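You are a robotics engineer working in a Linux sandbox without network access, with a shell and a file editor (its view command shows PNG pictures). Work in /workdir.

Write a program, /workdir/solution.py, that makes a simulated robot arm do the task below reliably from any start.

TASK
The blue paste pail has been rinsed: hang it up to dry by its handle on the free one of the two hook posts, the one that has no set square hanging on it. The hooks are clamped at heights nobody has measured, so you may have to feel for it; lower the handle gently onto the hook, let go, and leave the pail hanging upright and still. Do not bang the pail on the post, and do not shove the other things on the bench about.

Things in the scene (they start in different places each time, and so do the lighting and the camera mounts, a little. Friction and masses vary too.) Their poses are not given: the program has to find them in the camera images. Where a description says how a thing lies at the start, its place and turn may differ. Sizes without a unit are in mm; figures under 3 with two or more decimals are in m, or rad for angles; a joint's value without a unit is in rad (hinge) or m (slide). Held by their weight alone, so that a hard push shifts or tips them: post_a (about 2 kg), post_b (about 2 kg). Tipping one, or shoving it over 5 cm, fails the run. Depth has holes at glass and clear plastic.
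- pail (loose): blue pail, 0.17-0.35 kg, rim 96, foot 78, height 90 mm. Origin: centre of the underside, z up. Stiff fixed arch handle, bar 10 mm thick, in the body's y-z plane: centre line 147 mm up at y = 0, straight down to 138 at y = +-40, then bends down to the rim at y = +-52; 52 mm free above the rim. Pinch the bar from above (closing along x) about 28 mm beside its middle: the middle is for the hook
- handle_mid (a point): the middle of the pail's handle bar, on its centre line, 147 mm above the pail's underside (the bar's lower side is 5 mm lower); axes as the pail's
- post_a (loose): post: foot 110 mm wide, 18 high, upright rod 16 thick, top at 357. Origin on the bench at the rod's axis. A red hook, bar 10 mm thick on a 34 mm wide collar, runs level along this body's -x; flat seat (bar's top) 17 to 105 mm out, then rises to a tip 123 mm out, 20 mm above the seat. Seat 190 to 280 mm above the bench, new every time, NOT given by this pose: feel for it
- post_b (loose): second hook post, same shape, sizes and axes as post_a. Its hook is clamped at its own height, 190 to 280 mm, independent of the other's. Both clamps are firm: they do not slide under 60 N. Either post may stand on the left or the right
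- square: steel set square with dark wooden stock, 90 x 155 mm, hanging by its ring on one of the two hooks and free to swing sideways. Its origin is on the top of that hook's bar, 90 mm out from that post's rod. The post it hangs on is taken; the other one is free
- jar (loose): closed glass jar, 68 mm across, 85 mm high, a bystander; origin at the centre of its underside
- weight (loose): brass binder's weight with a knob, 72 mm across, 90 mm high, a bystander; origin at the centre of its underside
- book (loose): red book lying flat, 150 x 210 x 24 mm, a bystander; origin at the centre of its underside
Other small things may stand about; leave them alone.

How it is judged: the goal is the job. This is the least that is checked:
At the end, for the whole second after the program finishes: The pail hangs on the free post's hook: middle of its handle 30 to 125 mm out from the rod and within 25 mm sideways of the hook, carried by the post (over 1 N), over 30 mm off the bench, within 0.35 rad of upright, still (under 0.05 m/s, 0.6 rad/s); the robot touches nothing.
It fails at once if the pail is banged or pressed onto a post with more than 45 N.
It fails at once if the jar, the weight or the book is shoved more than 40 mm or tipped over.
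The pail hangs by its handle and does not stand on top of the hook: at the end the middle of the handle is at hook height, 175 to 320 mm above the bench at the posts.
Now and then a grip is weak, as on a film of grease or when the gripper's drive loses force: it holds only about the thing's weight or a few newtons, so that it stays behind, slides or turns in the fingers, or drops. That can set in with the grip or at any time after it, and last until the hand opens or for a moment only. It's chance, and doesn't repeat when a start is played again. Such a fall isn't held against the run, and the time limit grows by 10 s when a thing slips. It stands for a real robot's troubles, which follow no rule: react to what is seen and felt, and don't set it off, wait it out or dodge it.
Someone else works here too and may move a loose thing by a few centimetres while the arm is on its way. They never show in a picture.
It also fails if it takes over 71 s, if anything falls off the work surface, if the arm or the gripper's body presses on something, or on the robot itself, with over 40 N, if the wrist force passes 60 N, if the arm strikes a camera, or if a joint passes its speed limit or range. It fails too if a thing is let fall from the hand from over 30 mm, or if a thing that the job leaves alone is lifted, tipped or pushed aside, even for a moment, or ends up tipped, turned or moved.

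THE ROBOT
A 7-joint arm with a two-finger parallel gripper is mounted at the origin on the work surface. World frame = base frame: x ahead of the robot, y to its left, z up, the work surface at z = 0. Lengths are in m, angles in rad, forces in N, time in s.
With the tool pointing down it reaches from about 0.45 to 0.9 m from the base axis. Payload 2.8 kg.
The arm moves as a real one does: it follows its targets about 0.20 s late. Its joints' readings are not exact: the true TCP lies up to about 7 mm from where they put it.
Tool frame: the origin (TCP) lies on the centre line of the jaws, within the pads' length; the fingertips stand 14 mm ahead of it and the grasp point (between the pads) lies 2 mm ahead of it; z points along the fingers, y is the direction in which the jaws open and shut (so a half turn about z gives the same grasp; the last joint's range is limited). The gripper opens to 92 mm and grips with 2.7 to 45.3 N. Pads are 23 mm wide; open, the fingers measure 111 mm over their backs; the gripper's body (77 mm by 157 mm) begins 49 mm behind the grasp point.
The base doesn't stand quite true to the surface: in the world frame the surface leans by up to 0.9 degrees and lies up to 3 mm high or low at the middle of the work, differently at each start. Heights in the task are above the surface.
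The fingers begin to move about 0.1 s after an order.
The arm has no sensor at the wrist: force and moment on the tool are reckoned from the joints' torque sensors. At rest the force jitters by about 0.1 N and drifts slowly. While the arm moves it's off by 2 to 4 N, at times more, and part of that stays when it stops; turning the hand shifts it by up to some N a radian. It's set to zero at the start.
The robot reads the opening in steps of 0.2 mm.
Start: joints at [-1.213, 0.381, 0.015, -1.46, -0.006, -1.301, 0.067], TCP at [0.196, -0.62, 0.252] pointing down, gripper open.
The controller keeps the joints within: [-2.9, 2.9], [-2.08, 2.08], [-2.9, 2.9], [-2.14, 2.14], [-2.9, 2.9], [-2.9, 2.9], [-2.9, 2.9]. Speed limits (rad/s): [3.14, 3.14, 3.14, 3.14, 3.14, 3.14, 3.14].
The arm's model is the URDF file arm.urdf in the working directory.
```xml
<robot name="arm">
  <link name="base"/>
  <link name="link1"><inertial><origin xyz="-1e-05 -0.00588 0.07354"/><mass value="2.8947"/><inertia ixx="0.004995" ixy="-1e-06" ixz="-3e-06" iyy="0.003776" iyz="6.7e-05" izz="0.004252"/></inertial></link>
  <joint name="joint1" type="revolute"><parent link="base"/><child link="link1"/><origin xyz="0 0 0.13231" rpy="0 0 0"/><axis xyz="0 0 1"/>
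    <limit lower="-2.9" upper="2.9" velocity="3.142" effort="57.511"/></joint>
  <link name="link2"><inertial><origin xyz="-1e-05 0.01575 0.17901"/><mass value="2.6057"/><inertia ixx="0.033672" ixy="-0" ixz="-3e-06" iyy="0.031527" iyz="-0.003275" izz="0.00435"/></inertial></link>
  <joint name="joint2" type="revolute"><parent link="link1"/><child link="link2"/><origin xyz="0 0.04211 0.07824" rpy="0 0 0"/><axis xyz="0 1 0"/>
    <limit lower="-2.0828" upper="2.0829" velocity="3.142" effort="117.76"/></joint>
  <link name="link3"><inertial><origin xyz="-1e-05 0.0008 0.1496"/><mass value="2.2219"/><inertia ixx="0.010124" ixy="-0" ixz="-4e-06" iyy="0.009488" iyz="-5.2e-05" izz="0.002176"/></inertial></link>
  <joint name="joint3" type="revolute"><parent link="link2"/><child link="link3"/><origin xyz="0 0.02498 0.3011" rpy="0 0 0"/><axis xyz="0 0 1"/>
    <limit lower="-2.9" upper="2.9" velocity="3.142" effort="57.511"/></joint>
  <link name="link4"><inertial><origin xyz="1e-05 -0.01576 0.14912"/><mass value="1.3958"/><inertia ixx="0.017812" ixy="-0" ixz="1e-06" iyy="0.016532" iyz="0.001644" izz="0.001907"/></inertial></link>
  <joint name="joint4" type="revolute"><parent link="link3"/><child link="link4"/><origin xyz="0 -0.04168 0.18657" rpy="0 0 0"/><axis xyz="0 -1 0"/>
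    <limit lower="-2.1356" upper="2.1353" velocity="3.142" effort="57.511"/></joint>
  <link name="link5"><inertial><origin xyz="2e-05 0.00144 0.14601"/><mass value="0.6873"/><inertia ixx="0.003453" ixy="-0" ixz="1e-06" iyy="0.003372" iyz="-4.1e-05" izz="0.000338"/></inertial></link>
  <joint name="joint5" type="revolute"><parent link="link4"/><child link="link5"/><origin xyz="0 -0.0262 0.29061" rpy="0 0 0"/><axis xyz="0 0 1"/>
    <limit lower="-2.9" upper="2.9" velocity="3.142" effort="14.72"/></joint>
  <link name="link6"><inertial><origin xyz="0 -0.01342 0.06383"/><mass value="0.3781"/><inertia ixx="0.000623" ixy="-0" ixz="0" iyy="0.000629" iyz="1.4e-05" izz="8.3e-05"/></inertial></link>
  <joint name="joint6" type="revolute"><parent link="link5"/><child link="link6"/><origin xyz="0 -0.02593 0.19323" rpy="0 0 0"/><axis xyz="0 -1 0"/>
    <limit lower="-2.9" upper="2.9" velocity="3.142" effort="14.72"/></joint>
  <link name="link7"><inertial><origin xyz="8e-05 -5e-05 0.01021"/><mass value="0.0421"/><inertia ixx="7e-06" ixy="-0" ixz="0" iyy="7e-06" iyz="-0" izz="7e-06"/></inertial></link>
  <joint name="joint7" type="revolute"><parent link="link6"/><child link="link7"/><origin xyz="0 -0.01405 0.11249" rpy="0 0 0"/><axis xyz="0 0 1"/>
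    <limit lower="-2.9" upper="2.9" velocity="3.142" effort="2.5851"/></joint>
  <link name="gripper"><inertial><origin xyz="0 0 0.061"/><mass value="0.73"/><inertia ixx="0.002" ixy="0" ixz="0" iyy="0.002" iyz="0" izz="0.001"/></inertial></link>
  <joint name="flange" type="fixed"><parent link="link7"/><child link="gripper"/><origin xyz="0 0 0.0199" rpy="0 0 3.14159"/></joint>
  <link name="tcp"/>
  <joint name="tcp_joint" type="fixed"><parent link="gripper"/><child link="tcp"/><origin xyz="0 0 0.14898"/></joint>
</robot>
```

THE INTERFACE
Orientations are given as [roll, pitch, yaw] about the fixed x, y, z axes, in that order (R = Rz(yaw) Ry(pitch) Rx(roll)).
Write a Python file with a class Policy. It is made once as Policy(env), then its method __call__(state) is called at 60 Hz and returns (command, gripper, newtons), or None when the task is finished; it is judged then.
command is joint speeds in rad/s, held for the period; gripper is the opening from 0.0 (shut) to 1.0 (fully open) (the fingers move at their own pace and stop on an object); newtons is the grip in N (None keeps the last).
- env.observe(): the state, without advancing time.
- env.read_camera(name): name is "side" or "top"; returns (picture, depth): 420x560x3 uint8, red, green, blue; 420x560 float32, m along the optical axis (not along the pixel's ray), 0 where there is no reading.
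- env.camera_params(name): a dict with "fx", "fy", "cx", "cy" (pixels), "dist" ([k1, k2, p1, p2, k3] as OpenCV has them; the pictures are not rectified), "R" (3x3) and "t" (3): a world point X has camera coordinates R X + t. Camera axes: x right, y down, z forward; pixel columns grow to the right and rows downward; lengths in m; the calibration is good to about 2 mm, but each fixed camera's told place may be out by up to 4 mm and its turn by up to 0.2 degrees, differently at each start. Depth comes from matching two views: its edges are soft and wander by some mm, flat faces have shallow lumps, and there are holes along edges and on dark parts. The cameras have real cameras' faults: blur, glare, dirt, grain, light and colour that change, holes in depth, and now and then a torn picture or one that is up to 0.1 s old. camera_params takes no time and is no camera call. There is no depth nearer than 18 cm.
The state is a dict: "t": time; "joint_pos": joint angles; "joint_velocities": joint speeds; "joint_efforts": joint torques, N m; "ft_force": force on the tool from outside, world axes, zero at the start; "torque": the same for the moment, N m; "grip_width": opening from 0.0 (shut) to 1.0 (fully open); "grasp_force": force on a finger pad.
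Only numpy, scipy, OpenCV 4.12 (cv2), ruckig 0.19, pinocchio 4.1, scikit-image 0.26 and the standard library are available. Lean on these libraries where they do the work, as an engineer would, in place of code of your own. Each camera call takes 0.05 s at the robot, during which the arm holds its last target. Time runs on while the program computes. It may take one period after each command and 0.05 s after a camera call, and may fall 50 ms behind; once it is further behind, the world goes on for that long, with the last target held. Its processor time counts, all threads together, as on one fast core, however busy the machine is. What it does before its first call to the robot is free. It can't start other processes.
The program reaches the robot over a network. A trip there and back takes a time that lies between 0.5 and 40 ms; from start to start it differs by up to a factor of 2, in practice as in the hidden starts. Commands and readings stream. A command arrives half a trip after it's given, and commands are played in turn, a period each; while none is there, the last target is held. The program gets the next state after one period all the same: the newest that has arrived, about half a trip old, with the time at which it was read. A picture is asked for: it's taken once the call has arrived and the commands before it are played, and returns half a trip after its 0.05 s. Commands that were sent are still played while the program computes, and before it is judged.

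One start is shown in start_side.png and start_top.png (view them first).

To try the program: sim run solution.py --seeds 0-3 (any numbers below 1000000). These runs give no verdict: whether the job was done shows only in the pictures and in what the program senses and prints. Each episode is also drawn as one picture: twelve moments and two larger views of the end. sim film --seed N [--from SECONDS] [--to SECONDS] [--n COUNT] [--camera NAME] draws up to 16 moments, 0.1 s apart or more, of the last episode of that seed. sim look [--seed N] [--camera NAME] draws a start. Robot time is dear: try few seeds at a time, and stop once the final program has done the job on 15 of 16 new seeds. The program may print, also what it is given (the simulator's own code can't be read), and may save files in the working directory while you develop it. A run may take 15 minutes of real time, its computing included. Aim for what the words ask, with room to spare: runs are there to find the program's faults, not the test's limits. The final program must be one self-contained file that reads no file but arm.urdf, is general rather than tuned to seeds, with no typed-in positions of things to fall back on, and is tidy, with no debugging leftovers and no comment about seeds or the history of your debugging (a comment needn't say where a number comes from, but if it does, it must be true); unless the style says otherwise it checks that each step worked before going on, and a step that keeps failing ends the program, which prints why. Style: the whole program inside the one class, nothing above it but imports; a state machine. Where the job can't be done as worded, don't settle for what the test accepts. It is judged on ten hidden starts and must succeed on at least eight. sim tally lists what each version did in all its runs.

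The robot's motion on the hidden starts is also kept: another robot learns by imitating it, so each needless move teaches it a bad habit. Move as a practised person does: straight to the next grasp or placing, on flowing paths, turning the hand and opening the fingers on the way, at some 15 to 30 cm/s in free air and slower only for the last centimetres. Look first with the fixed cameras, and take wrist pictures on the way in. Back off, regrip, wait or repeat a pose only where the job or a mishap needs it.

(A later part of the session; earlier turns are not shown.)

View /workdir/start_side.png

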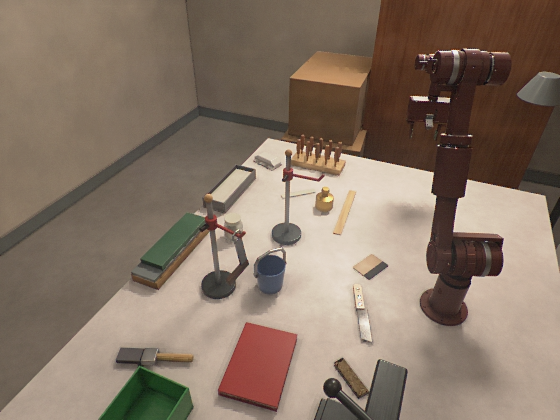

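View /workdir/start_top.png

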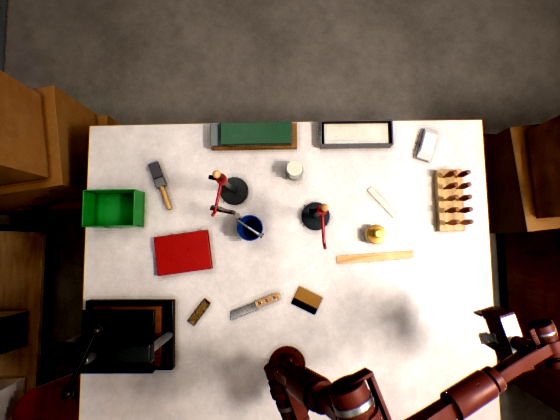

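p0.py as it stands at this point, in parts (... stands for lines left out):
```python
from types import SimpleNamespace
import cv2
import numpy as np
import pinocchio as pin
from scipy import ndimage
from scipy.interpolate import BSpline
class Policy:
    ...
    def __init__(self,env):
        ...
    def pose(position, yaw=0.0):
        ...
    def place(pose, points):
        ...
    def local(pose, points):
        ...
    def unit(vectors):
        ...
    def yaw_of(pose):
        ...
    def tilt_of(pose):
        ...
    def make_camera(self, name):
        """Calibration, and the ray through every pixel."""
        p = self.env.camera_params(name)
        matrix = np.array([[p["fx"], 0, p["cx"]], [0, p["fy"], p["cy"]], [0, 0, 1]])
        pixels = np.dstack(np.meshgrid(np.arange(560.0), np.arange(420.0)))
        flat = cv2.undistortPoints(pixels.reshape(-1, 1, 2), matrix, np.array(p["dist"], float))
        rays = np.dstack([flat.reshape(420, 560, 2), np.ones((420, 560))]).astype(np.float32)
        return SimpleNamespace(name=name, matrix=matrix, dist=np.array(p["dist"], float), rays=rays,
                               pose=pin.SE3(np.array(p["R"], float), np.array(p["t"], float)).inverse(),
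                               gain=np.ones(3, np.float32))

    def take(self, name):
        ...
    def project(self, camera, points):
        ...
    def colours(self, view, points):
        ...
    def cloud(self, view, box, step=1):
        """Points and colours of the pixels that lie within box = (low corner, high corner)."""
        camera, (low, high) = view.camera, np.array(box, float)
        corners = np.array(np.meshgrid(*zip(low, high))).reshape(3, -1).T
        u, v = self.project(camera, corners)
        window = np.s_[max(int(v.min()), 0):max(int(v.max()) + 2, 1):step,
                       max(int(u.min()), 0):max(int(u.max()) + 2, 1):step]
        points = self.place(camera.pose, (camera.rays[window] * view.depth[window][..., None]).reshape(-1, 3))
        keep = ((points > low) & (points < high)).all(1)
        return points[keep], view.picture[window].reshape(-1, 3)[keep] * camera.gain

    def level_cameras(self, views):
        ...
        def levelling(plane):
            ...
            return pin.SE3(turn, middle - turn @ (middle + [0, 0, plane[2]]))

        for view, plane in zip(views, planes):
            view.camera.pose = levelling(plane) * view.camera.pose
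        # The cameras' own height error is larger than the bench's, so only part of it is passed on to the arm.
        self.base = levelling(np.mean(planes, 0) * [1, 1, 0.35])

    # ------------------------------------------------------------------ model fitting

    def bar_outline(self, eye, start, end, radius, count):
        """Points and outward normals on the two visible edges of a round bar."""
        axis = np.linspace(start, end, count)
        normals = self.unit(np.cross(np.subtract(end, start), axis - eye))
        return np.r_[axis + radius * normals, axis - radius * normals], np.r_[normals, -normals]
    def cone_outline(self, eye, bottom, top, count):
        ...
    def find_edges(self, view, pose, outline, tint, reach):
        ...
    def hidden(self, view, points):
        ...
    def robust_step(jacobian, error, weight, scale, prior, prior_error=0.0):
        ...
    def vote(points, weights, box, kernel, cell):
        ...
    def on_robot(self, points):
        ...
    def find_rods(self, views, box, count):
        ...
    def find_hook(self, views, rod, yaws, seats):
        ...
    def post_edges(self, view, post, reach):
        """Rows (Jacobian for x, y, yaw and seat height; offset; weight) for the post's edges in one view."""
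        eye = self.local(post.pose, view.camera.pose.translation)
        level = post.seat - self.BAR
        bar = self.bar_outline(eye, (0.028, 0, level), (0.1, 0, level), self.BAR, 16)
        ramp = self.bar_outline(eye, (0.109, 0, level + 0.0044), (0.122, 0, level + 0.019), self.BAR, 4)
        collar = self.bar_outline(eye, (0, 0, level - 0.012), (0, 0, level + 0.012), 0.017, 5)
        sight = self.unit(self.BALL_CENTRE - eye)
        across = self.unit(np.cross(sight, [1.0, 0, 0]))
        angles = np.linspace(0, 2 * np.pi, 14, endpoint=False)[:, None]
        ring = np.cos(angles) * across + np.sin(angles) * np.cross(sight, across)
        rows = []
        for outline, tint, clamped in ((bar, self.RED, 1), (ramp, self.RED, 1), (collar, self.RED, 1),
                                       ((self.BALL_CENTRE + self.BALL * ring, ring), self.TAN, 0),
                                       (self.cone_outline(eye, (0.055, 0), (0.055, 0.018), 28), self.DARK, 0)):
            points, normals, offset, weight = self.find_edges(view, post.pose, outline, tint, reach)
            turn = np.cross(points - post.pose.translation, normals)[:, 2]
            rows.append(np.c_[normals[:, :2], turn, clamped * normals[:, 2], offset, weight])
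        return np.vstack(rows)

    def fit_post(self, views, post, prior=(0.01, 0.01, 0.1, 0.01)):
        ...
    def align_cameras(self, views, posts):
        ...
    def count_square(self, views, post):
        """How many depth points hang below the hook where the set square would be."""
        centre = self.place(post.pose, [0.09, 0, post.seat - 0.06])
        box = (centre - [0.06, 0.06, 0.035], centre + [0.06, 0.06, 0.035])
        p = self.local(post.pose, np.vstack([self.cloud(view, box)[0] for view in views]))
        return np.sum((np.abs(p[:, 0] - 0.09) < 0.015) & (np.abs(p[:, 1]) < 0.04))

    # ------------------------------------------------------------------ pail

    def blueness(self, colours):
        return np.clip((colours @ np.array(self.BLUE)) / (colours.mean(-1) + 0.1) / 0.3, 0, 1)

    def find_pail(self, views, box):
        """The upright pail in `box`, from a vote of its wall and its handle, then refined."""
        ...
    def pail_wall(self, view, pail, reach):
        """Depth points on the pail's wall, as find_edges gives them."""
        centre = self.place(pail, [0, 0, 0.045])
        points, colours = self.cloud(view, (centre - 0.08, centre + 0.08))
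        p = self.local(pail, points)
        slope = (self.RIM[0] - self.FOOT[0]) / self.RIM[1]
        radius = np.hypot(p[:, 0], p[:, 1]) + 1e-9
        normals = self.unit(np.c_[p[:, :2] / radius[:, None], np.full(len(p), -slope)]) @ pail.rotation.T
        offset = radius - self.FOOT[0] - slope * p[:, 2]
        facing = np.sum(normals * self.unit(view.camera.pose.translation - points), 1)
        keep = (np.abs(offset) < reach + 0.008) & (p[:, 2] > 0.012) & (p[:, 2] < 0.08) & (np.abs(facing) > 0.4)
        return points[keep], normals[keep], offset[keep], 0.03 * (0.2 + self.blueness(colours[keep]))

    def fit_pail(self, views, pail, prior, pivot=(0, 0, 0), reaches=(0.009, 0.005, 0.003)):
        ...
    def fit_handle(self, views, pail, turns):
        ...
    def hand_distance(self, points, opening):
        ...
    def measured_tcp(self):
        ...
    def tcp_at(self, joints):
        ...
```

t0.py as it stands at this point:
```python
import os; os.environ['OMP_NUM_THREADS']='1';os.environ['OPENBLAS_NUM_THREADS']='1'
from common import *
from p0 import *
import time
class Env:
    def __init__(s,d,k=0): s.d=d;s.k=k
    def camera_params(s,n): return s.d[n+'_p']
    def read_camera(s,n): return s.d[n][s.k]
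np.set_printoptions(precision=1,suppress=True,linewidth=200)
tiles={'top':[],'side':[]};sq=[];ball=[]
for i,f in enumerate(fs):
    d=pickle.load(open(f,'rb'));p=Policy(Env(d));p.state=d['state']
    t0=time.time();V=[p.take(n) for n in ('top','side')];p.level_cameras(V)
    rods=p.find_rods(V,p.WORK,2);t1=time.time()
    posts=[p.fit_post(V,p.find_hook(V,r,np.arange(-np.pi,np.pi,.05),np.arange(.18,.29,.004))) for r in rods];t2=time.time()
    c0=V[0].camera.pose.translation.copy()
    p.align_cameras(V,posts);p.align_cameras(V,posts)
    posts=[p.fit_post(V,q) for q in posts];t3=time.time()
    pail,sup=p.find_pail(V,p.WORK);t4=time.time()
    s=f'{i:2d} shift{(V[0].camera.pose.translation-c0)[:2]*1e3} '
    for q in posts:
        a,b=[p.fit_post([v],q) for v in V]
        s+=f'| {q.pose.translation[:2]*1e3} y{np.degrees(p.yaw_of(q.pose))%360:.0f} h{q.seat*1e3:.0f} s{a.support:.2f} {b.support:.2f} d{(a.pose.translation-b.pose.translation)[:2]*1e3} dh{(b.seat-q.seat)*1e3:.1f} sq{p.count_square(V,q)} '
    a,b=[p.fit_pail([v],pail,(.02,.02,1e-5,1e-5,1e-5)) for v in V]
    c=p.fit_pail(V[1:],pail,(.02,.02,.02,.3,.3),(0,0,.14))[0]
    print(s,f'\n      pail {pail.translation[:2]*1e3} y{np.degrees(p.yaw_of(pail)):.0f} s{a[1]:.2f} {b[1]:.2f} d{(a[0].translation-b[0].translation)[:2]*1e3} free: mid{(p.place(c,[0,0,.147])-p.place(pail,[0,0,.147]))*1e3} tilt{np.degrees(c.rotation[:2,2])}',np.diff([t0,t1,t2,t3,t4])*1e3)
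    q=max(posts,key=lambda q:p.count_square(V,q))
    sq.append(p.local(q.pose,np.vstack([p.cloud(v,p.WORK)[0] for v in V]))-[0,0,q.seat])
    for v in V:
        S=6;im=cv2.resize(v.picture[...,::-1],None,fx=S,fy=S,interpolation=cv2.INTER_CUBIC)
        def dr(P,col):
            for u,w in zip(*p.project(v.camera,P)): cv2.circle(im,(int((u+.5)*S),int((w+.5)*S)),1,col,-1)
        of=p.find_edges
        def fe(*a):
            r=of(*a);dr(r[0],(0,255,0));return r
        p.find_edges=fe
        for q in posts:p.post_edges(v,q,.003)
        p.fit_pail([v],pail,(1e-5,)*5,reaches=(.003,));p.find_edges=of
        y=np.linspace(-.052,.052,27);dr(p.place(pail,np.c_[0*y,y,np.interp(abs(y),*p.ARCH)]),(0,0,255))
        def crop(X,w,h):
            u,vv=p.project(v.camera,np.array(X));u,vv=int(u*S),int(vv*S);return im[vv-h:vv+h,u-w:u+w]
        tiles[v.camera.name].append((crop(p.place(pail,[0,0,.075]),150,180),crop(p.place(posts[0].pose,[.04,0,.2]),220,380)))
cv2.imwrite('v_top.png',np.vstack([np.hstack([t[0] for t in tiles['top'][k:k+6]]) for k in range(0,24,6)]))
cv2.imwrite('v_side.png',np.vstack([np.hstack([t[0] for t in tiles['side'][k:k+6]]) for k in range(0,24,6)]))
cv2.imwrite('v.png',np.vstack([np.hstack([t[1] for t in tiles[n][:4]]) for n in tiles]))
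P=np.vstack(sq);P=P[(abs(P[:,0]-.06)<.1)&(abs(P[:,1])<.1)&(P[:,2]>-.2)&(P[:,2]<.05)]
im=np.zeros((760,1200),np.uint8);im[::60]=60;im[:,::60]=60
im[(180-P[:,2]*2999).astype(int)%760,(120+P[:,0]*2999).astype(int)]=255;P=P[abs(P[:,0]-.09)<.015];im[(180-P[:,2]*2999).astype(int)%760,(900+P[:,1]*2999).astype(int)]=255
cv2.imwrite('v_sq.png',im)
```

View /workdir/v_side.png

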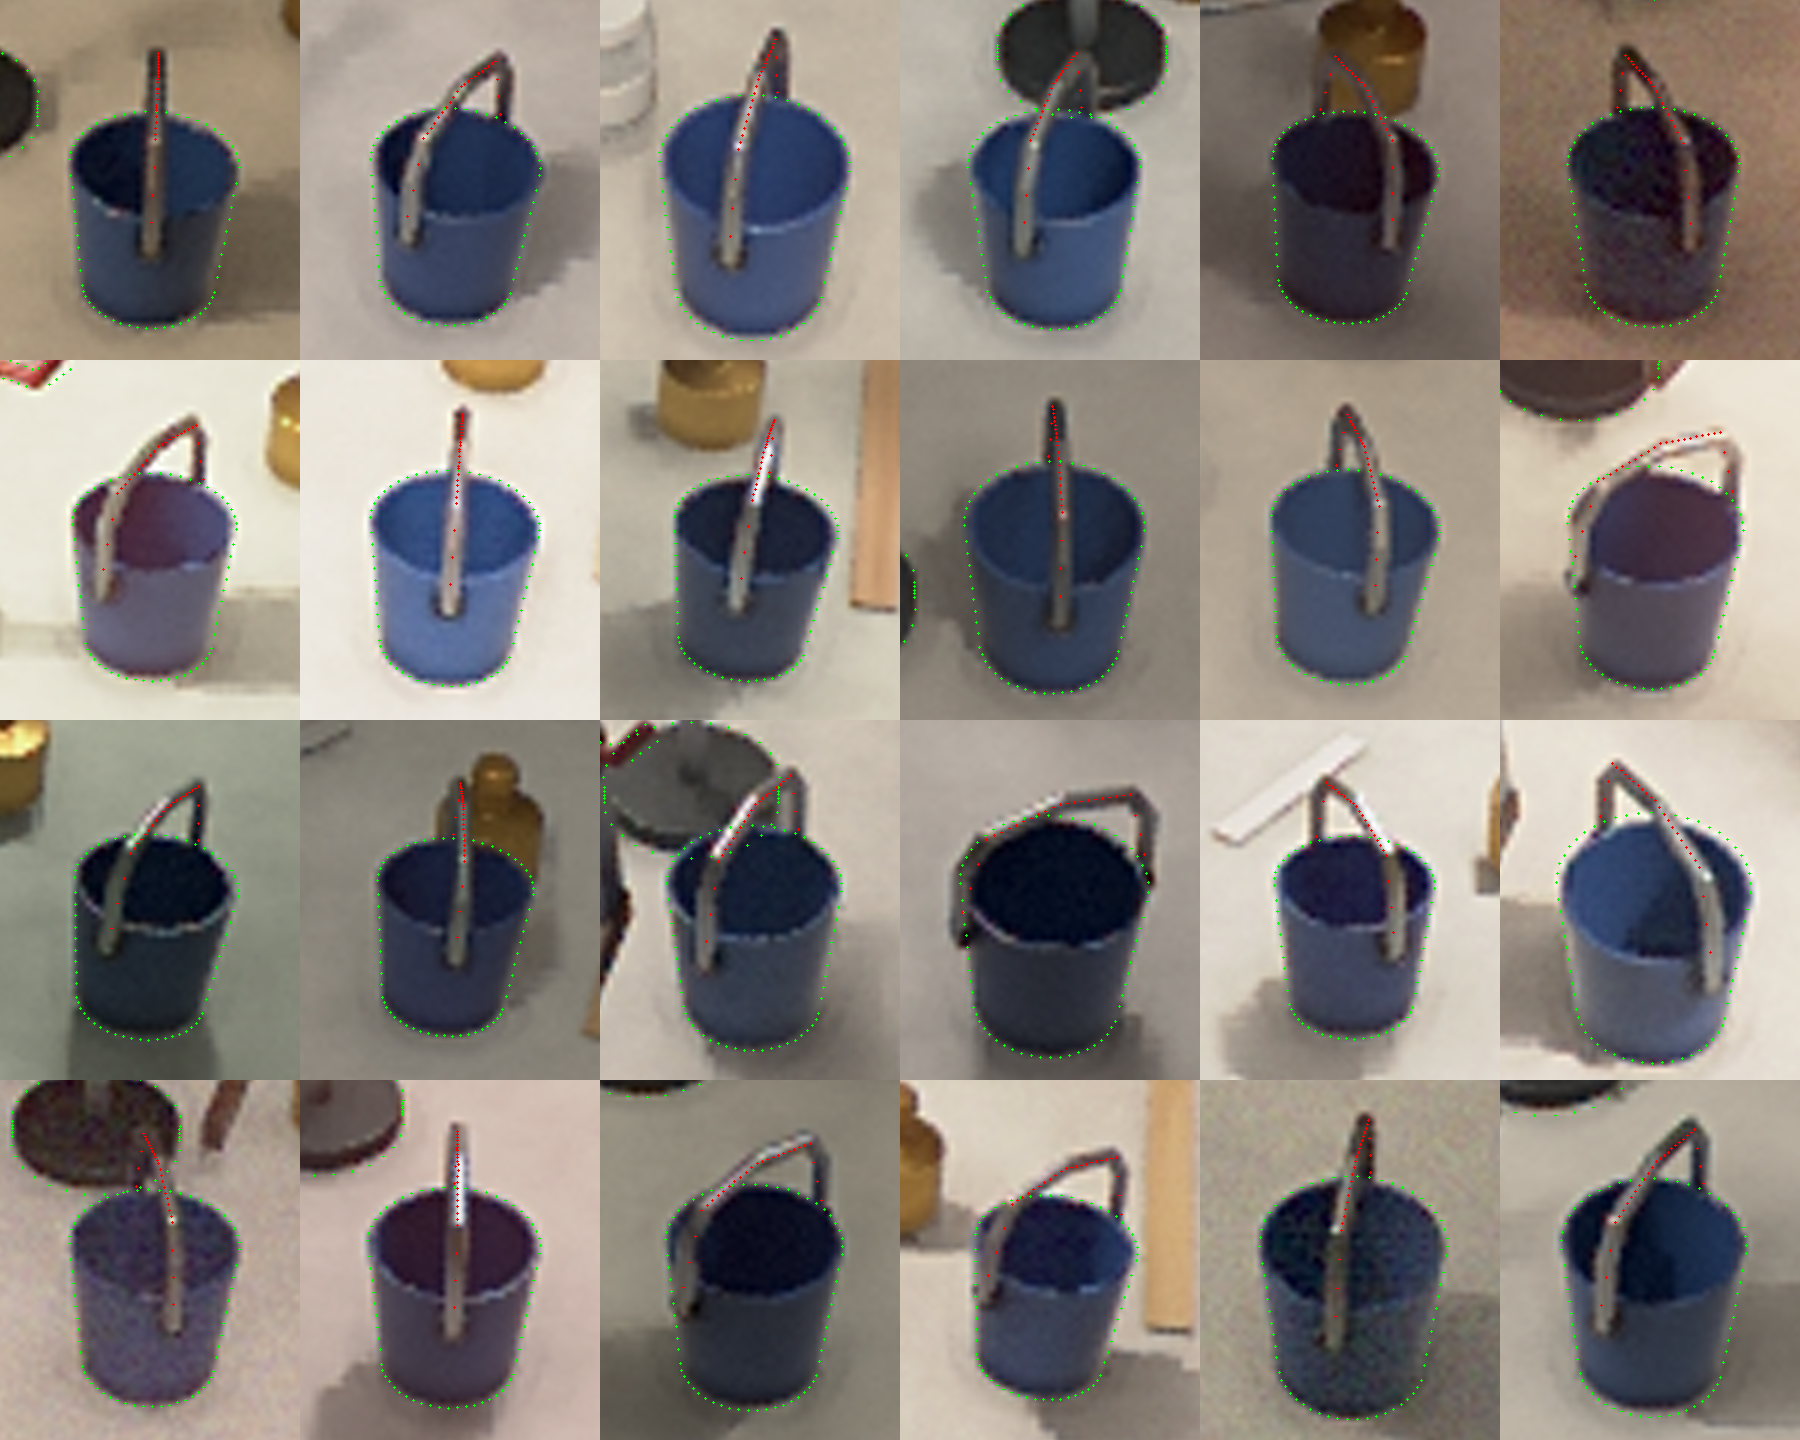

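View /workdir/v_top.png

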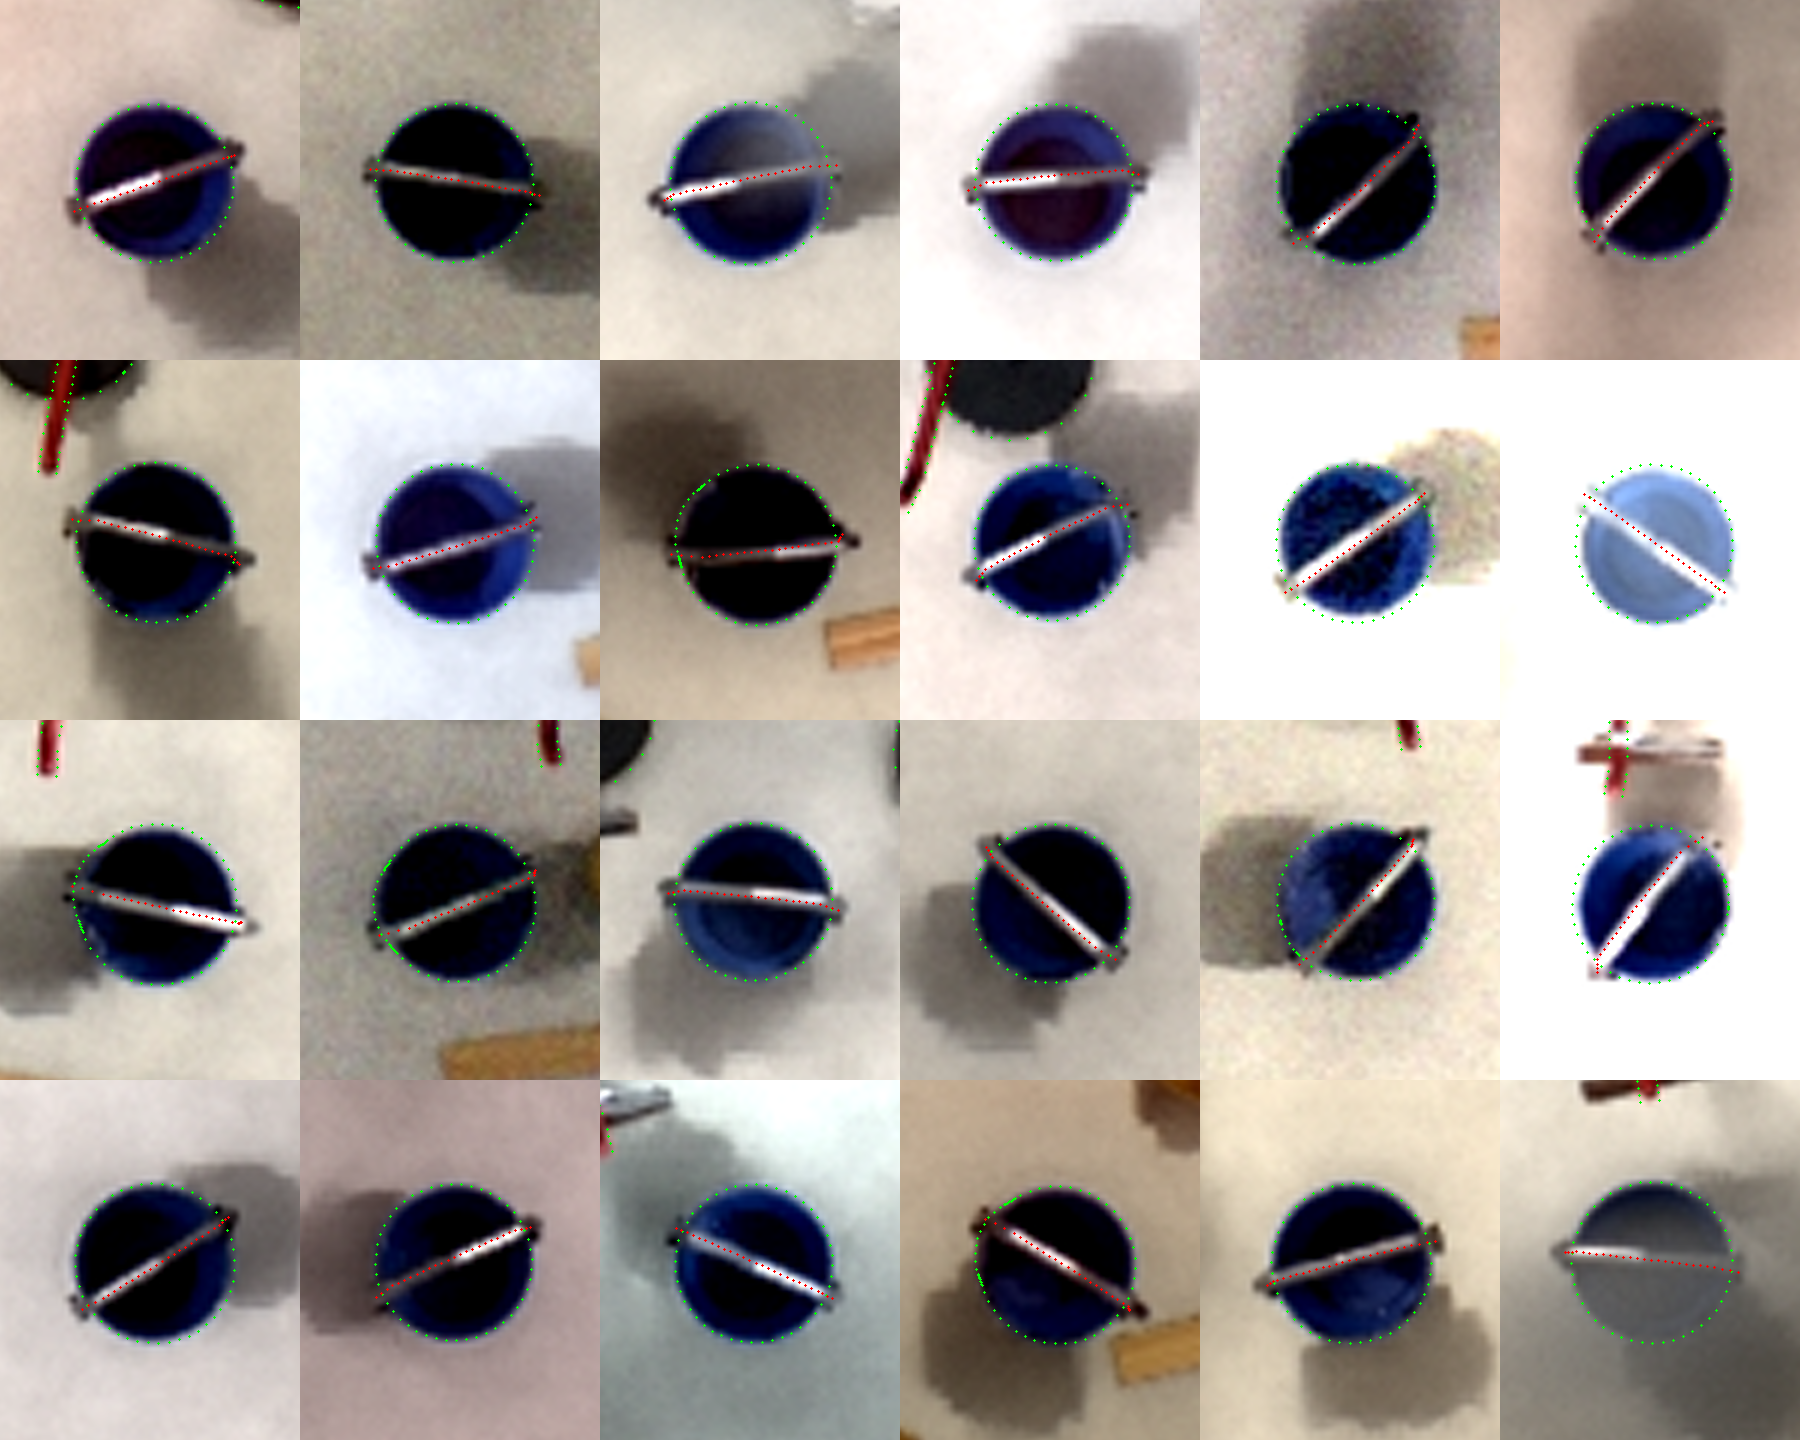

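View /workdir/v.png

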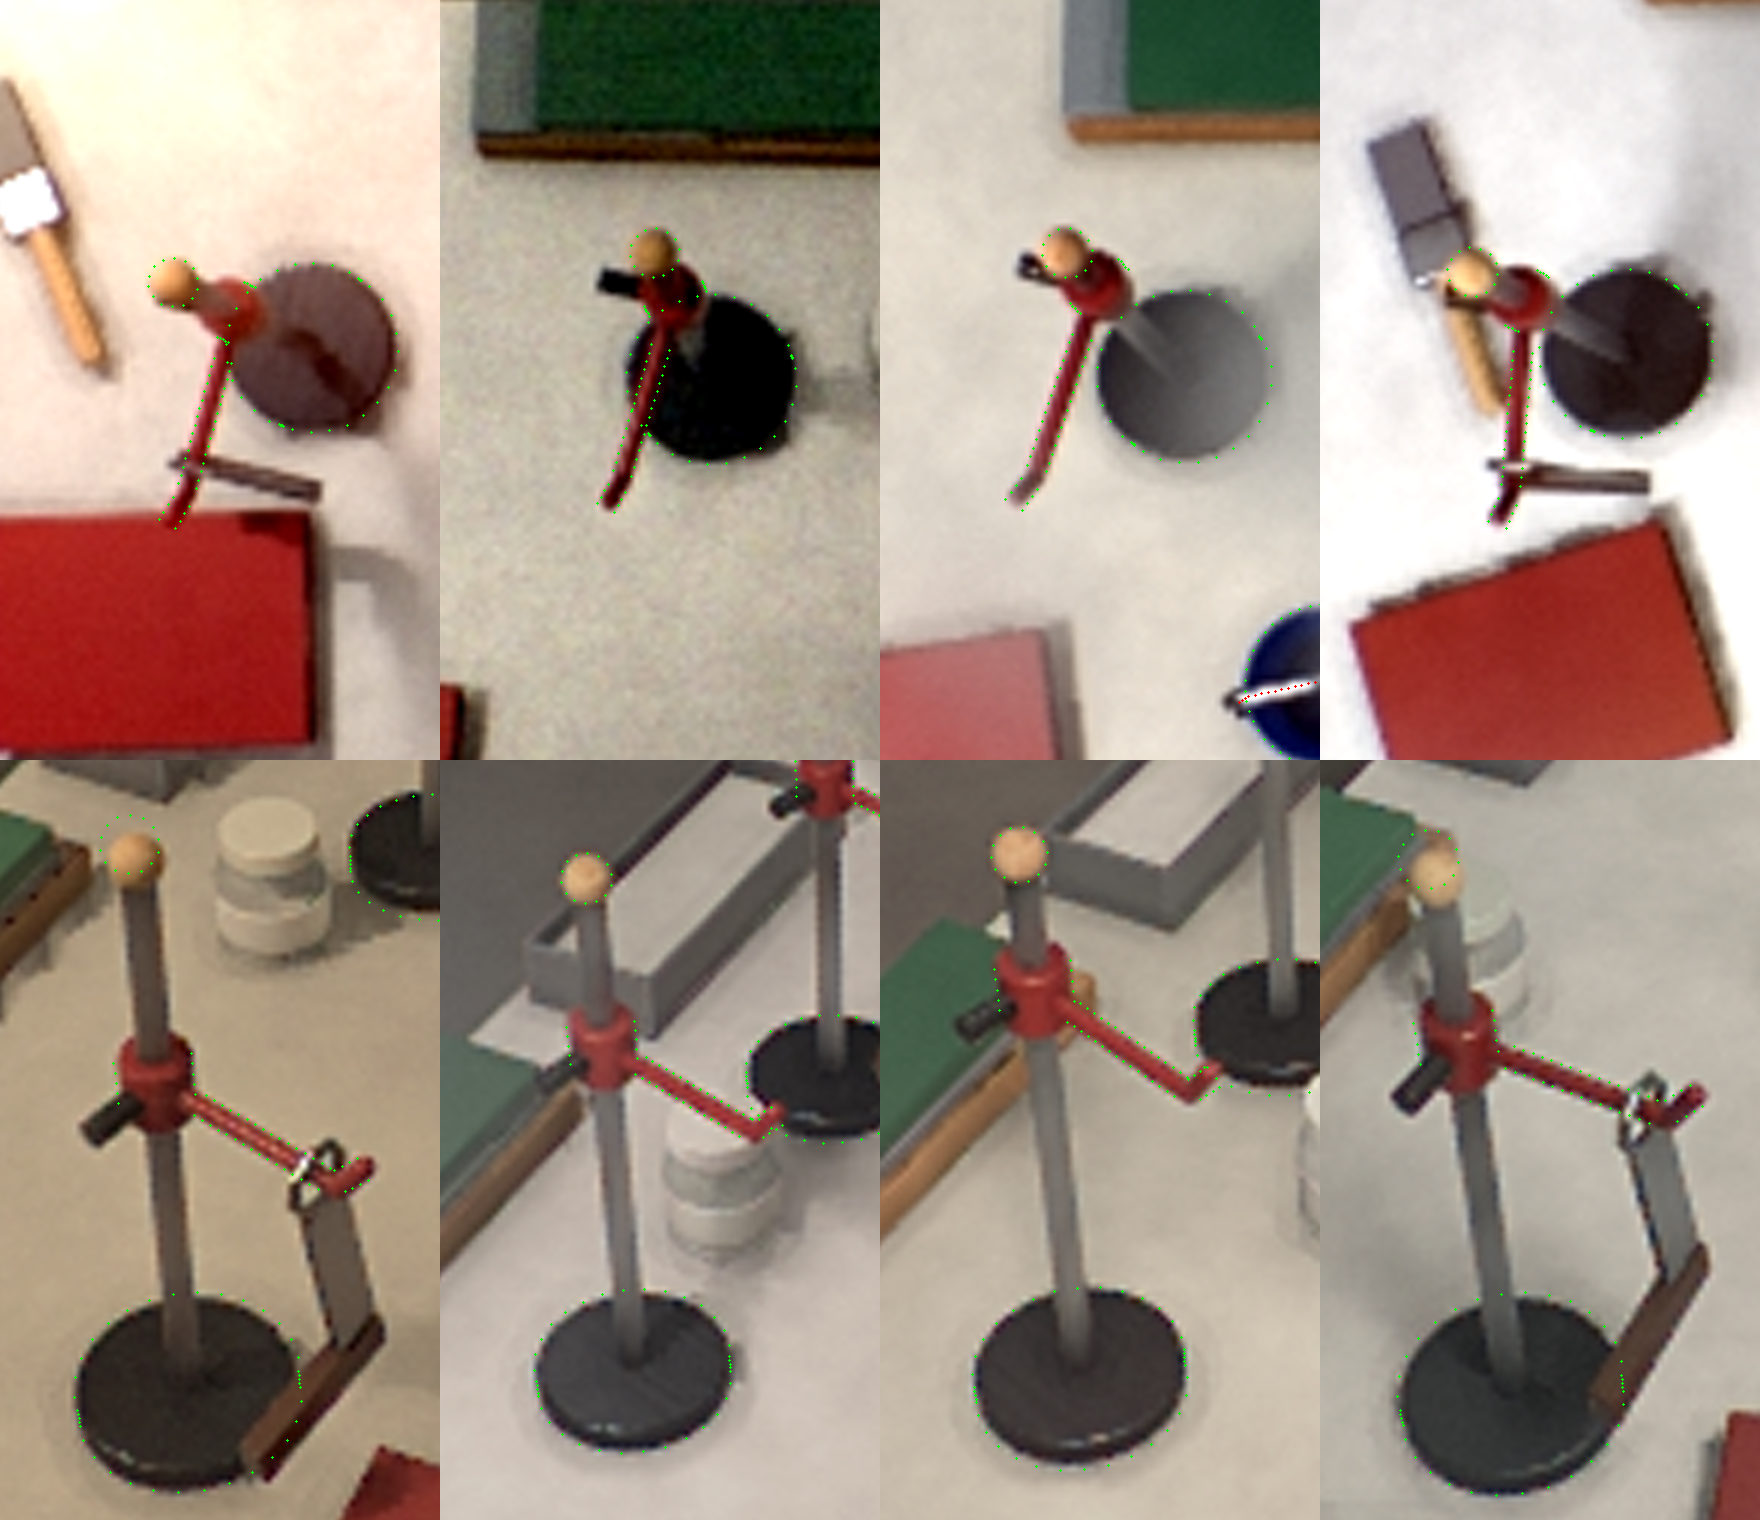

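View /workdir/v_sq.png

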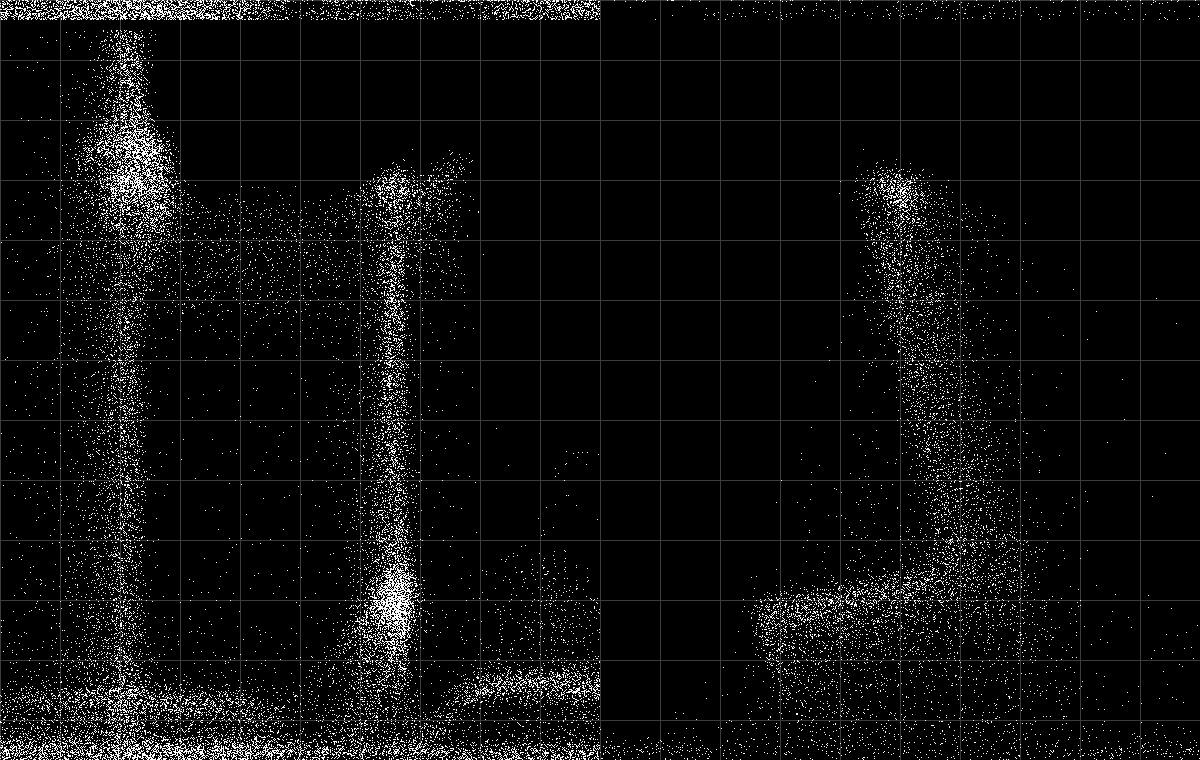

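```bash
cd /workdir; python - <<'E'
import re
s=open('percep.txt').read()
def sub(name,new,nxt):
    global s
    a=s.index('    def '+name+'(');b=s.index(nxt,a);s=s[:a]+new+s[b:]
s=s.replace("gain=np.ones(3, np.float32))","gain=np.ones(3, np.float32), depth_scale=1.0)")
s=s.replace("""        points = self.place(camera.pose, (camera.rays[window] * view.depth[window][..., None]).reshape(-1, 3))
""","""        depth = view.depth[window][..., None] * camera.depth_scale
        points = self.place(camera.pose, (camera.rays[window] * depth).reshape(-1, 3))
""")
sub('level_cameras','''    def fit_bench(self, view):
        """The bench top's slopes and its height at the middle of the work, and its colour."""
        points, colours = self.cloud(view, ((0.3, -0.45, -0.03), (0.8, 0.45, 0.03)), step=3)
        design = np.c_[(points - self.MIDDLE)[:, :2], np.ones(len(points))]
        flat = np.ones(len(points), bool)
        for _ in range(5):
            plane = np.linalg.lstsq(design[flat], points[flat, 2], rcond=None)[0]
            error = points[:, 2] - design @ plane
            flat = np.abs(error) < 2.5 * error[flat].std()
        return plane, np.median(colours[flat], 0)

    def level_cameras(self, views):
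        """Make the bench top the plane z = 0, for the cameras and for the arm."""
        def levelling(slopes, height):
            turn = pin.exp3(np.array([-slopes[1], slopes[0], 0.0]))
            return pin.SE3(turn, self.MIDDLE - turn @ (self.MIDDLE + [0, 0, height]))

        planes, colours = zip(*map(self.fit_bench, views))
        # Most of the height that depth shows is the cameras' own error, so only a part of it is believed.
        height = 0.3 * np.mean(planes, 0)[2]
        self.base = levelling(np.mean(planes, 0), height)
        for view, plane, colour in zip(views, planes, colours):
            view.camera.pose = levelling(plane, height + 0.3 * (plane[2] - height)) * view.camera.pose
            view.camera.gain = view.camera.gain / colour
            self.scale_depth(view)

    def scale_depth(self, view):
        """Scale a camera's depth so that it puts the bench top at z = 0."""
        eye = view.camera.pose.translation[2]
        view.camera.depth_scale *= eye / (eye - self.fit_bench(view)[0][2])

''','    # ------------------------------------------------------------------ model')
s=s.replace('Rows (Jacobian for x, y, yaw and seat height; offset; weight)','Rows (Jacobian for x, y, yaw, seat height and z; offset; weight)')
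s=s.replace("clamped * normals[:, 2], offset","clamped * normals[:, 2], normals[:, 2], offset")
sub('fit_post','''    def step_post(self, post, step):
        return SimpleNamespace(seat=post.seat + step[3],
                               pose=self.pose(post.pose.translation + [*step[:2], 0], self.yaw_of(post.pose) + step[2]))

    def fit_post(self, views, post, prior=(0.01, 0.01, 0.1, 0.01)):
        """Refine a post on its edges. Returns it and the share of its outline that was found."""
        for reach in (0.008, 0.005, 0.003):
            rows = np.vstack([self.post_edges(view, post, reach) for view in views])
            step = self.robust_step(rows[:, :4], rows[:, 5], rows[:, 6], 0.0015, prior)
            post = self.step_post(post, step)
        return post, np.mean((rows[:, 6] > 0.2) & (np.abs(rows[:, 5] - rows[:, :4] @ step) < 0.002))

    def adjust_cameras(self, views, posts):
        """Shift the cameras, within their mounting error, until they agree about the posts. Returns the posts."""
        shifted = np.zeros(14)
        for reach in (0.007, 0.005, 0.003):
            blocks = []
            for i, post in enumerate(posts):
                for j, view in enumerate(views):
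                    rows = self.post_edges(view, post, reach)
                    block = np.c_[np.zeros((len(rows), 14)), rows[:, 5:]]
                    block[:, 4 * i:4 * i + 4] = rows[:, :4]
                    block[:, 8 + 3 * j:11 + 3 * j] = -rows[:, [0, 1, 4]]
                    blocks.append(block)
            rows = np.vstack(blocks)
            step = self.robust_step(rows[:, :14], rows[:, 14], rows[:, 15], 0.002,
                                    [0.02, 0.02, 0.1, 0.02] * 2 + [0.002] * 6, -shifted)
            shifted[8:] += step[8:]
            posts = [self.step_post(post, step[4 * i:]) for i, post in enumerate(posts)]
            for view, shift in zip(views, step[8:].reshape(2, 3)):
                view.camera.pose.translation += shift
        for view in views:
            self.scale_depth(view)
        return posts

    def square_evidence(self, views, post, pail):
        """Signs of the set square on a hook: depth points under it, the dark stock, the ring across the red."""
        centre = self.place(post.pose, [0.09, 0, post.seat - 0.1])
        points = np.vstack([self.cloud(view, (centre - 0.06, centre + 0.06))[0] for view in views])
        points = points[self.pail_distance(self.local(pail, points)) > 0.01]
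        p = self.local(post.pose, points)
        count = np.sum((np.abs(p[:, 0] - 0.09) < 0.015) & (np.abs(p[:, 1]) < 0.05) & (p[:, 2] < post.seat - 0.05))
        stock = np.linspace((0.09, -0.04, post.seat - 0.15), (0.09, 0.035, post.seat - 0.135), 12)
        bar = np.linspace((0.03, 0, post.seat - self.BAR), (0.094, 0, post.seat - self.BAR), 33)
        dark, ring = [], []
        for view in views:
            shades = self.colours(view, self.place(post.pose, stock + [[[-0.016, 0, 0]], [[0, 0, 0]], [[0.016, 0, 0]]])).mean(2)
            dark.append(np.mean(shades[1] < 0.7 * np.maximum(shades[0], shades[2])))
            red = self.colours(view, self.place(post.pose, bar)[None])[0] @ np.array(self.RED)
            ring.append(np.clip(1 - red[-6:].min() / max(np.median(red[:-8]), 0.05), 0, 1))
        return count, np.mean(dark), np.mean(ring)

    def pail_distance(self, points):
        """Distance from points in the pail's frame to its body and its handle."""
        x, y, z = np.abs(points[..., 0]), np.abs(points[..., 1]), points[..., 2]
        radius = np.interp(z, (self.FOOT[1], self.RIM[1]), (self.FOOT[0], self.RIM[0]))
        body = np.hypot(np.maximum(np.hypot(x, y) - radius, 0), np.maximum(np.abs(z - 0.045) - 0.045, 0))
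        arch = np.hypot(np.maximum(y - 0.04, 0), z - np.interp(y, *self.ARCH).clip(0.138))
        legs = np.hypot(y - 0.051, np.maximum(np.abs(z - 0.105) - 0.025, 0))
        return np.minimum(body, np.hypot(x, np.minimum(arch, legs)) - self.BAR)

''','    # ------------------------------------------------------------------ pail')
s=s.replace("(p[:, 2] > 0.012) & (p[:, 2] < 0.08) & (np.abs(facing) > 0.4)","(p[:, 2] > 0.015) & (p[:, 2] < 0.065) & (facing > 0.5)")
open('percep.txt','w').write(s)
t=open('t0.py').read()
a=t.index("    posts=[p.fit_post(V,p.find");b=t.index("    q=max(posts")
t=t[:a]+'''    posts=[p.fit_post(V,p.find_hook(V,r,np.arange(-np.pi,np.pi,.05),np.arange(.18,.29,.004)))[0] for r in rods];t2=time.time()
    c0=[v.camera.pose.translation.copy() for v in V]
    posts=p.adjust_cameras(V,posts);t3=time.time()
    pail,sup=p.find_pail(V,p.WORK);t4=time.time()
    s=f'{i:2d} shift{(V[0].camera.pose.translation-c0[0])*1e3}{(V[1].camera.pose.translation-c0[1])*1e3} {[round(float(v.camera.depth_scale-1)*1e3,1) for v in V]}'
    for q in posts:
        a,b=[p.fit_post([v],q)[0] for v in V]
        s+=f'| h{q.seat*1e3:.0f} d{(a.pose.translation-b.pose.translation)[:2]*1e3} dh{(b.seat-q.seat)*1e3:.1f} sq{np.array(p.square_evidence(V,q,pail))} '
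    a,b=[p.fit_pail([v],pail,(.02,.02,1e-5,1e-5,1e-5)) for v in V]
    c=p.fit_pail(V[1:],pail,(.02,.02,.02,.3,.3),(0,0,.14))[0]
    print(s,f'\\n      pail {pail.translation[:2]*1e3} y{np.degrees(p.yaw_of(pail)):.0f} s{a[1]:.2f} {b[1]:.2f} d{(a[0].translation-b[0].translation)[:2]*1e3} free: body{(p.place(c,[0,0,.045])-p.place(pail,[0,0,.045]))*1e3} tilt{np.degrees(c.rotation[:2,2])}')
'''
open('t0.py','w').write(t)
E
sed -i 's/    WORK=/    MIDDLE=np.array([.55,0,0]);WORK=/' const0.txt; cat head.txt const0.txt percep.txt > p0.py; python t0.py
```

```text
 0 shift[-1.1  1.2  1.4][ 1.1 -1.2  0. ] [0.6, 1.9]| h219 d[ 2.2 -4.5] dh4.3 sq[347.    1.    0.7] | h201 d[-1.7  2.1] dh-0.6 sq[5.  0.  0.1]  
      pail [475.6 -70.2] y21 s0.73 0.61 d[ 0.1 -1.9] free: body[ 0.3  0.7 -2. ] tilt[-3.5  6.4]
 1 shift[1.8 1.7 0.7][-1.8 -1.7  2.5] [2.8, 0.3]| h250 d[-0.8  0.3] dh0.1 sq[1.  0.1 0.1] | h242 d[-0.5 -0.6] dh1.9 sq[210.    1.    0.6]  
      pail [468.8 -40.5] y-9 s0.90 0.62 d[ 2.3 -0.3] free: body[-1.6  1.5  1.4] tilt[-2.8  5. ]
 2 shift[-2.3 -0.2  0.4][2.3 0.2 3.9] [4.3, 4.7]| h275 d[ 1.4 -1.5] dh2.0 sq[1.  0.1 0.1] | h265 d[ 0.1 -0.2] dh-0.1 sq[187.    1.    0.7]  
      pail [474.7 113.7] y12 s0.62 0.95 d[ 1.7 -0.5] free: body[-0.7 -0.8 -1.9] tilt[-2.1  5.3]
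 3 shift[-0.  -2.1  0.3][ 0.   2.1 -0.9] [0.7, 1.3]| h252 d[0.6 0.4] dh-1.3 sq[312.    1.    0.8] | h192 d[-1.2  1. ] dh-0.9 sq[2.  0.2 0.1]  
      pail [511.1 -18.3] y4 s0.62 0.56 d[-0.2 -2. ] free: body[-0.5  0.3 -2.3] tilt[-3.7  9.5]
 4 shift[1.7 0.3 1.2][-1.7 -0.3 -0.3] [0.7, 5.6]| h200 d[-0.6  0.3] dh2.3 sq[3. 0. 0.] | h195 d[0.2 0.4] dh-0.2 sq[216.    1.    0.8]  
      pail [ 451.7 -139.7] y45 s0.88 0.74 d[ 0.7 -2.5] free: body[-0.5  1.5 -0.6] tilt[-1.8  5.5]
 5 shift[2.1 0.9 0.8][-2.1 -0.9  2. ] [0.6, 2.1]| h241 d[0.6 1.2] dh-0.3 sq[17.   0.2  0. ] | h272 d[ 0.1 -3. ] dh3.5 sq[174.    1.    0.9]  
      pail [546.1 -22.7] y47 s0.90 0.73 d[ 0.5 -0.1] free: body[ 0.2 -1.4 -1.9] tilt[-2.1  4.2]
 6 shift[2.1 0.7 1.4][-2.1 -0.7  1.1] [-1.2, 4.6]| h219 d[0.6 0.2] dh-0.1 sq[306.    1.    0.7] | h233 d[-0.6 -0.5] dh-0.2 sq[0. 0. 0.]  
      pail [ 480.7 -147.2] y-13 s0.85 0.65 d[-0.2  1.3] free: body[ 2.  -3.3 -4.3] tilt[-2.4  7.3]
 7 shift[ 1.4 -0.2  1.2][-1.4  0.2  0.3] [-2.3, 0.2]| h249 d[0.7 0.1] dh0.9 sq[356.    0.8   0.7] | h281 d[-0.9  0.7] dh-0.1 sq[2. 0. 0.]  
      pail [416.7 -91.5] y16 s0.73 0.70 d[0.2 1.2] free: body[ 0.5 -2.6 -4.1] tilt[-2.2  7.5]
 8 shift[-2.2 -0.9  0.7][ 2.2  0.9 -0.3] [1.1, 2.0]| h227 d[ 1.7 -1.7] dh0.9 sq[0.  0.  0.1] | h214 d[-3.1  6.6] dh-3.3 sq[195.    1.    0.9]  
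      pail [ 390.2 -193. ] y8 s0.56 0.70 d[-1.2 -0.2] free: body[ 1.3 -1.9 -3.7] tilt[-2.7  7.3]
 9 shift[0.6 1.8 0.7][-0.6 -1.8  2.2] [-0.1, 1.7]| h276 d[ 1.4 -2. ] dh2.9 sq[12.   0.1  0.1] | h266 d[-1.6  3.1] dh-2.9 sq[74.   0.9  0.8]  
      pail [518.4  89.8] y28 s0.77 0.80 d[ 2.2 -0.4] free: body[ 0.  -2.2 -4.4] tilt[-1.3  4.1]
10 shift[-1.   1.2  0.6][ 1.  -1.2  4.8] [2.9, -2.5]| h234 d[ 0.9 -0.9] dh0.1 sq[190.    1.    0.7] | h230 d[-0.  -1.1] dh-0.1 sq[1.  0.  0.2]  
      pail [456.3 -77. ] y34 s0.46 0.82 d[ 2.6 -2.6] free: body[-0.2  0.3  0.1] tilt[-2.3  7.2]
11 shift[2.  0.7 1. ][-2.  -0.7  1.3] [-2.1, 5.8]| h241 d[ 1.3 -1.3] dh3.1 sq[0.  0.2 0.1] | h222 d[-0.7 -0.1] dh-0.3 sq[208.    0.5   0.9]  
      pail [428.7 -35.8] y-36 s0.54 0.56 d[-1.6 -2.3] free: body[ 2.3 -1.7 -6.2] tilt[-0.9 -1.6]
12 shift[0.9 0.7 0.6][-0.9 -0.7  1.7] [2.1, 6.1]| h191 d[ 2.2 -1. ] dh5.8 sq[403.    0.9   0.7] | h268 d[-1.   0.1] dh0.6 sq[0.  0.  0.1]  
      pail [ 377.5 -202.3] y-12 s0.55 0.45 d[-2.8  4.1] free: body[ 1.4 -4.7 -6.4] tilt[-1.9  4.8]
13 shift[-1.9 -0.7  0.7][1.9 0.7 1.4] [1.7, 3.3]| h217 d[ 1.3 -1.1] dh2.4 sq[316.    1.    0.9] | h279 d[-0.3  2. ] dh0.7 sq[0.  0.  0.1]  
      pail [ 472.4 -233.3] y23 s0.88 0.74 d[ 1.2 -0.4] free: body[-0.1 -1.2 -2.9] tilt[-1.9  4.2]
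14 shift[ 1.7 -0.6  0.4][-1.7  0.6 -0.4] [0.8, 0.1]| h259 d[-1.   2.2] dh-2.6 sq[194.    1.    0.9] | h242 d[-0.2 -2.1] dh0.7 sq[0. 0. 0.]  
      pail [522.9   8.7] y-5 s0.81 0.52 d[-2.4  2.5] free: body[ 1.6 -3.6 -5.3] tilt[0.6 1.4]
15 shift[-0.9 -0.1  1.1][0.9 0.1 1.6] [1.1, -0.0]| h278 d[ 0.9 -0.5] dh5.6 sq[0. 0. 0.] | h260 d[0.6 0.3] dh2.3 sq[164.    1.    0.8]  
      pail [439.6 115.2] y-40 s0.69 0.55 d[-1.4  0.1] free: body[ 1.3  0.3 -2.8] tilt[1.9 4. ]
16 shift[3.3 0.2 1. ][-3.3 -0.2 -1.6] [1.2, 0.5]| h209 d[-0.1  0.7] dh-1.3 sq[233.    1.    0.9] | h264 d[-2.2  2.7] dh-1.0 sq[0.  0.1 0.2]  
      pail [ 529.  -190.8] y46 s0.67 0.68 d[-0.3  1.6] free: body[ 0.6 -2.7 -2.4] tilt[-1.6  3.9]
17 shift[-0.5  0.9  1.9][ 0.5 -0.9  0.2] [1.1, 2.2]| h212 d[ 2.3 -4.6] dh5.0 sq[234.    0.8   1. ] | h202 d[-1.4  3.5] dh-1.2 sq[1.  0.1 0. ]  
      pail [416.5 157.8] y54 s0.62 0.44 d[ 2.6 -2.4] free: body[  4.3 -12.6 -21.5] tilt[-1.7  2.4]
18 shift[ 2.5 -1.8  1.3][-2.5  1.8 -2.3] [3.5, 0.3]| h194 d[-1.   1.1] dh-0.4 sq[1.  0.1 0.1] | h215 d[ 0.9 -2.5] dh0.7 sq[135.    0.9   0.7]  
      pail [486.7 -85. ] y33 s0.69 0.88 d[-0.3  1.5] free: body[ 0.6 -1.9 -2.6] tilt[-1.7  4.8]
19 shift[ 1.3 -1.4  1.7][-1.3  1.4 -0.9] [-2.5, 2.6]| h272 d[ 0.5 -1.2] dh3.1 sq[245.    1.    0.8] | h274 d[-1.   2.3] dh-0.5 sq[0.  0.1 0.1]  
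      pail [521.9 -18.5] y25 s0.81 0.64 d[-0.3  0.7] free: body[ 1.1 -3.6 -4.4] tilt[-1.8  4.7]
20 shift[2.1 0.9 0.9][-2.1 -0.9  0.4] [2.2, 2.0]| h250 d[ 0.5 -0.6] dh-2.9 sq[167.    1.    0.9] | h233 d[-0.8  0.2] dh-1.7 sq[2. 0. 0.]  
      pail [463.3 -15.5] y-24 s0.90 0.77 d[-1.8  1.6] free: body[ 1.6 -2.4 -2.9] tilt[-1.9  2.4]
21 shift[ 0.   0.  -0.7][-0.  -0.   1.5] [0.0, 2.0]| h233 d[0.4 0.5] dh0.8 sq[0.  0.1 0.2] | h228 d[-0.2 -0.7] dh2.1 sq[229.    1.    0.7]  
      pail [ 372.4 -215.4] y-32 s0.89 0.80 d[-1.4  0.9] free: body[ 0.5 -2.2 -1.1] tilt[ 3.4 -4.5]
22 shift[-3.4 -2.3 -0.7][3.4 2.3 1.9] [-1.9, 1.1]| h250 d[ 2.5 -1.1] dh1.8 sq[0.  0.1 0.2] | h210 d[-2.2  3.5] dh-1.5 sq[196.    1.    0.8]  
      pail [465.3 122.8] y14 s0.77 0.61 d[-0.4  1.4] free: body[ 2.5 -5.1 -6.7] tilt[-1.8  3.3]
23 shift[-0.1  1.1 -0.1][ 0.1 -1.1  3.1] [0.1, 4.9]| h245 d[ 1.6 -1.1] dh2.1 sq[169.    1.    0.9] | h241 d[-0.6 -0.6] dh-0.1 sq[0.  0.  0.1]  
      pail [469.1  78.7] y-6 s0.56 0.70 d[1.2 0.1] free: body[-0.  -0.6 -1.5] tilt[-2.7  5.2]
```

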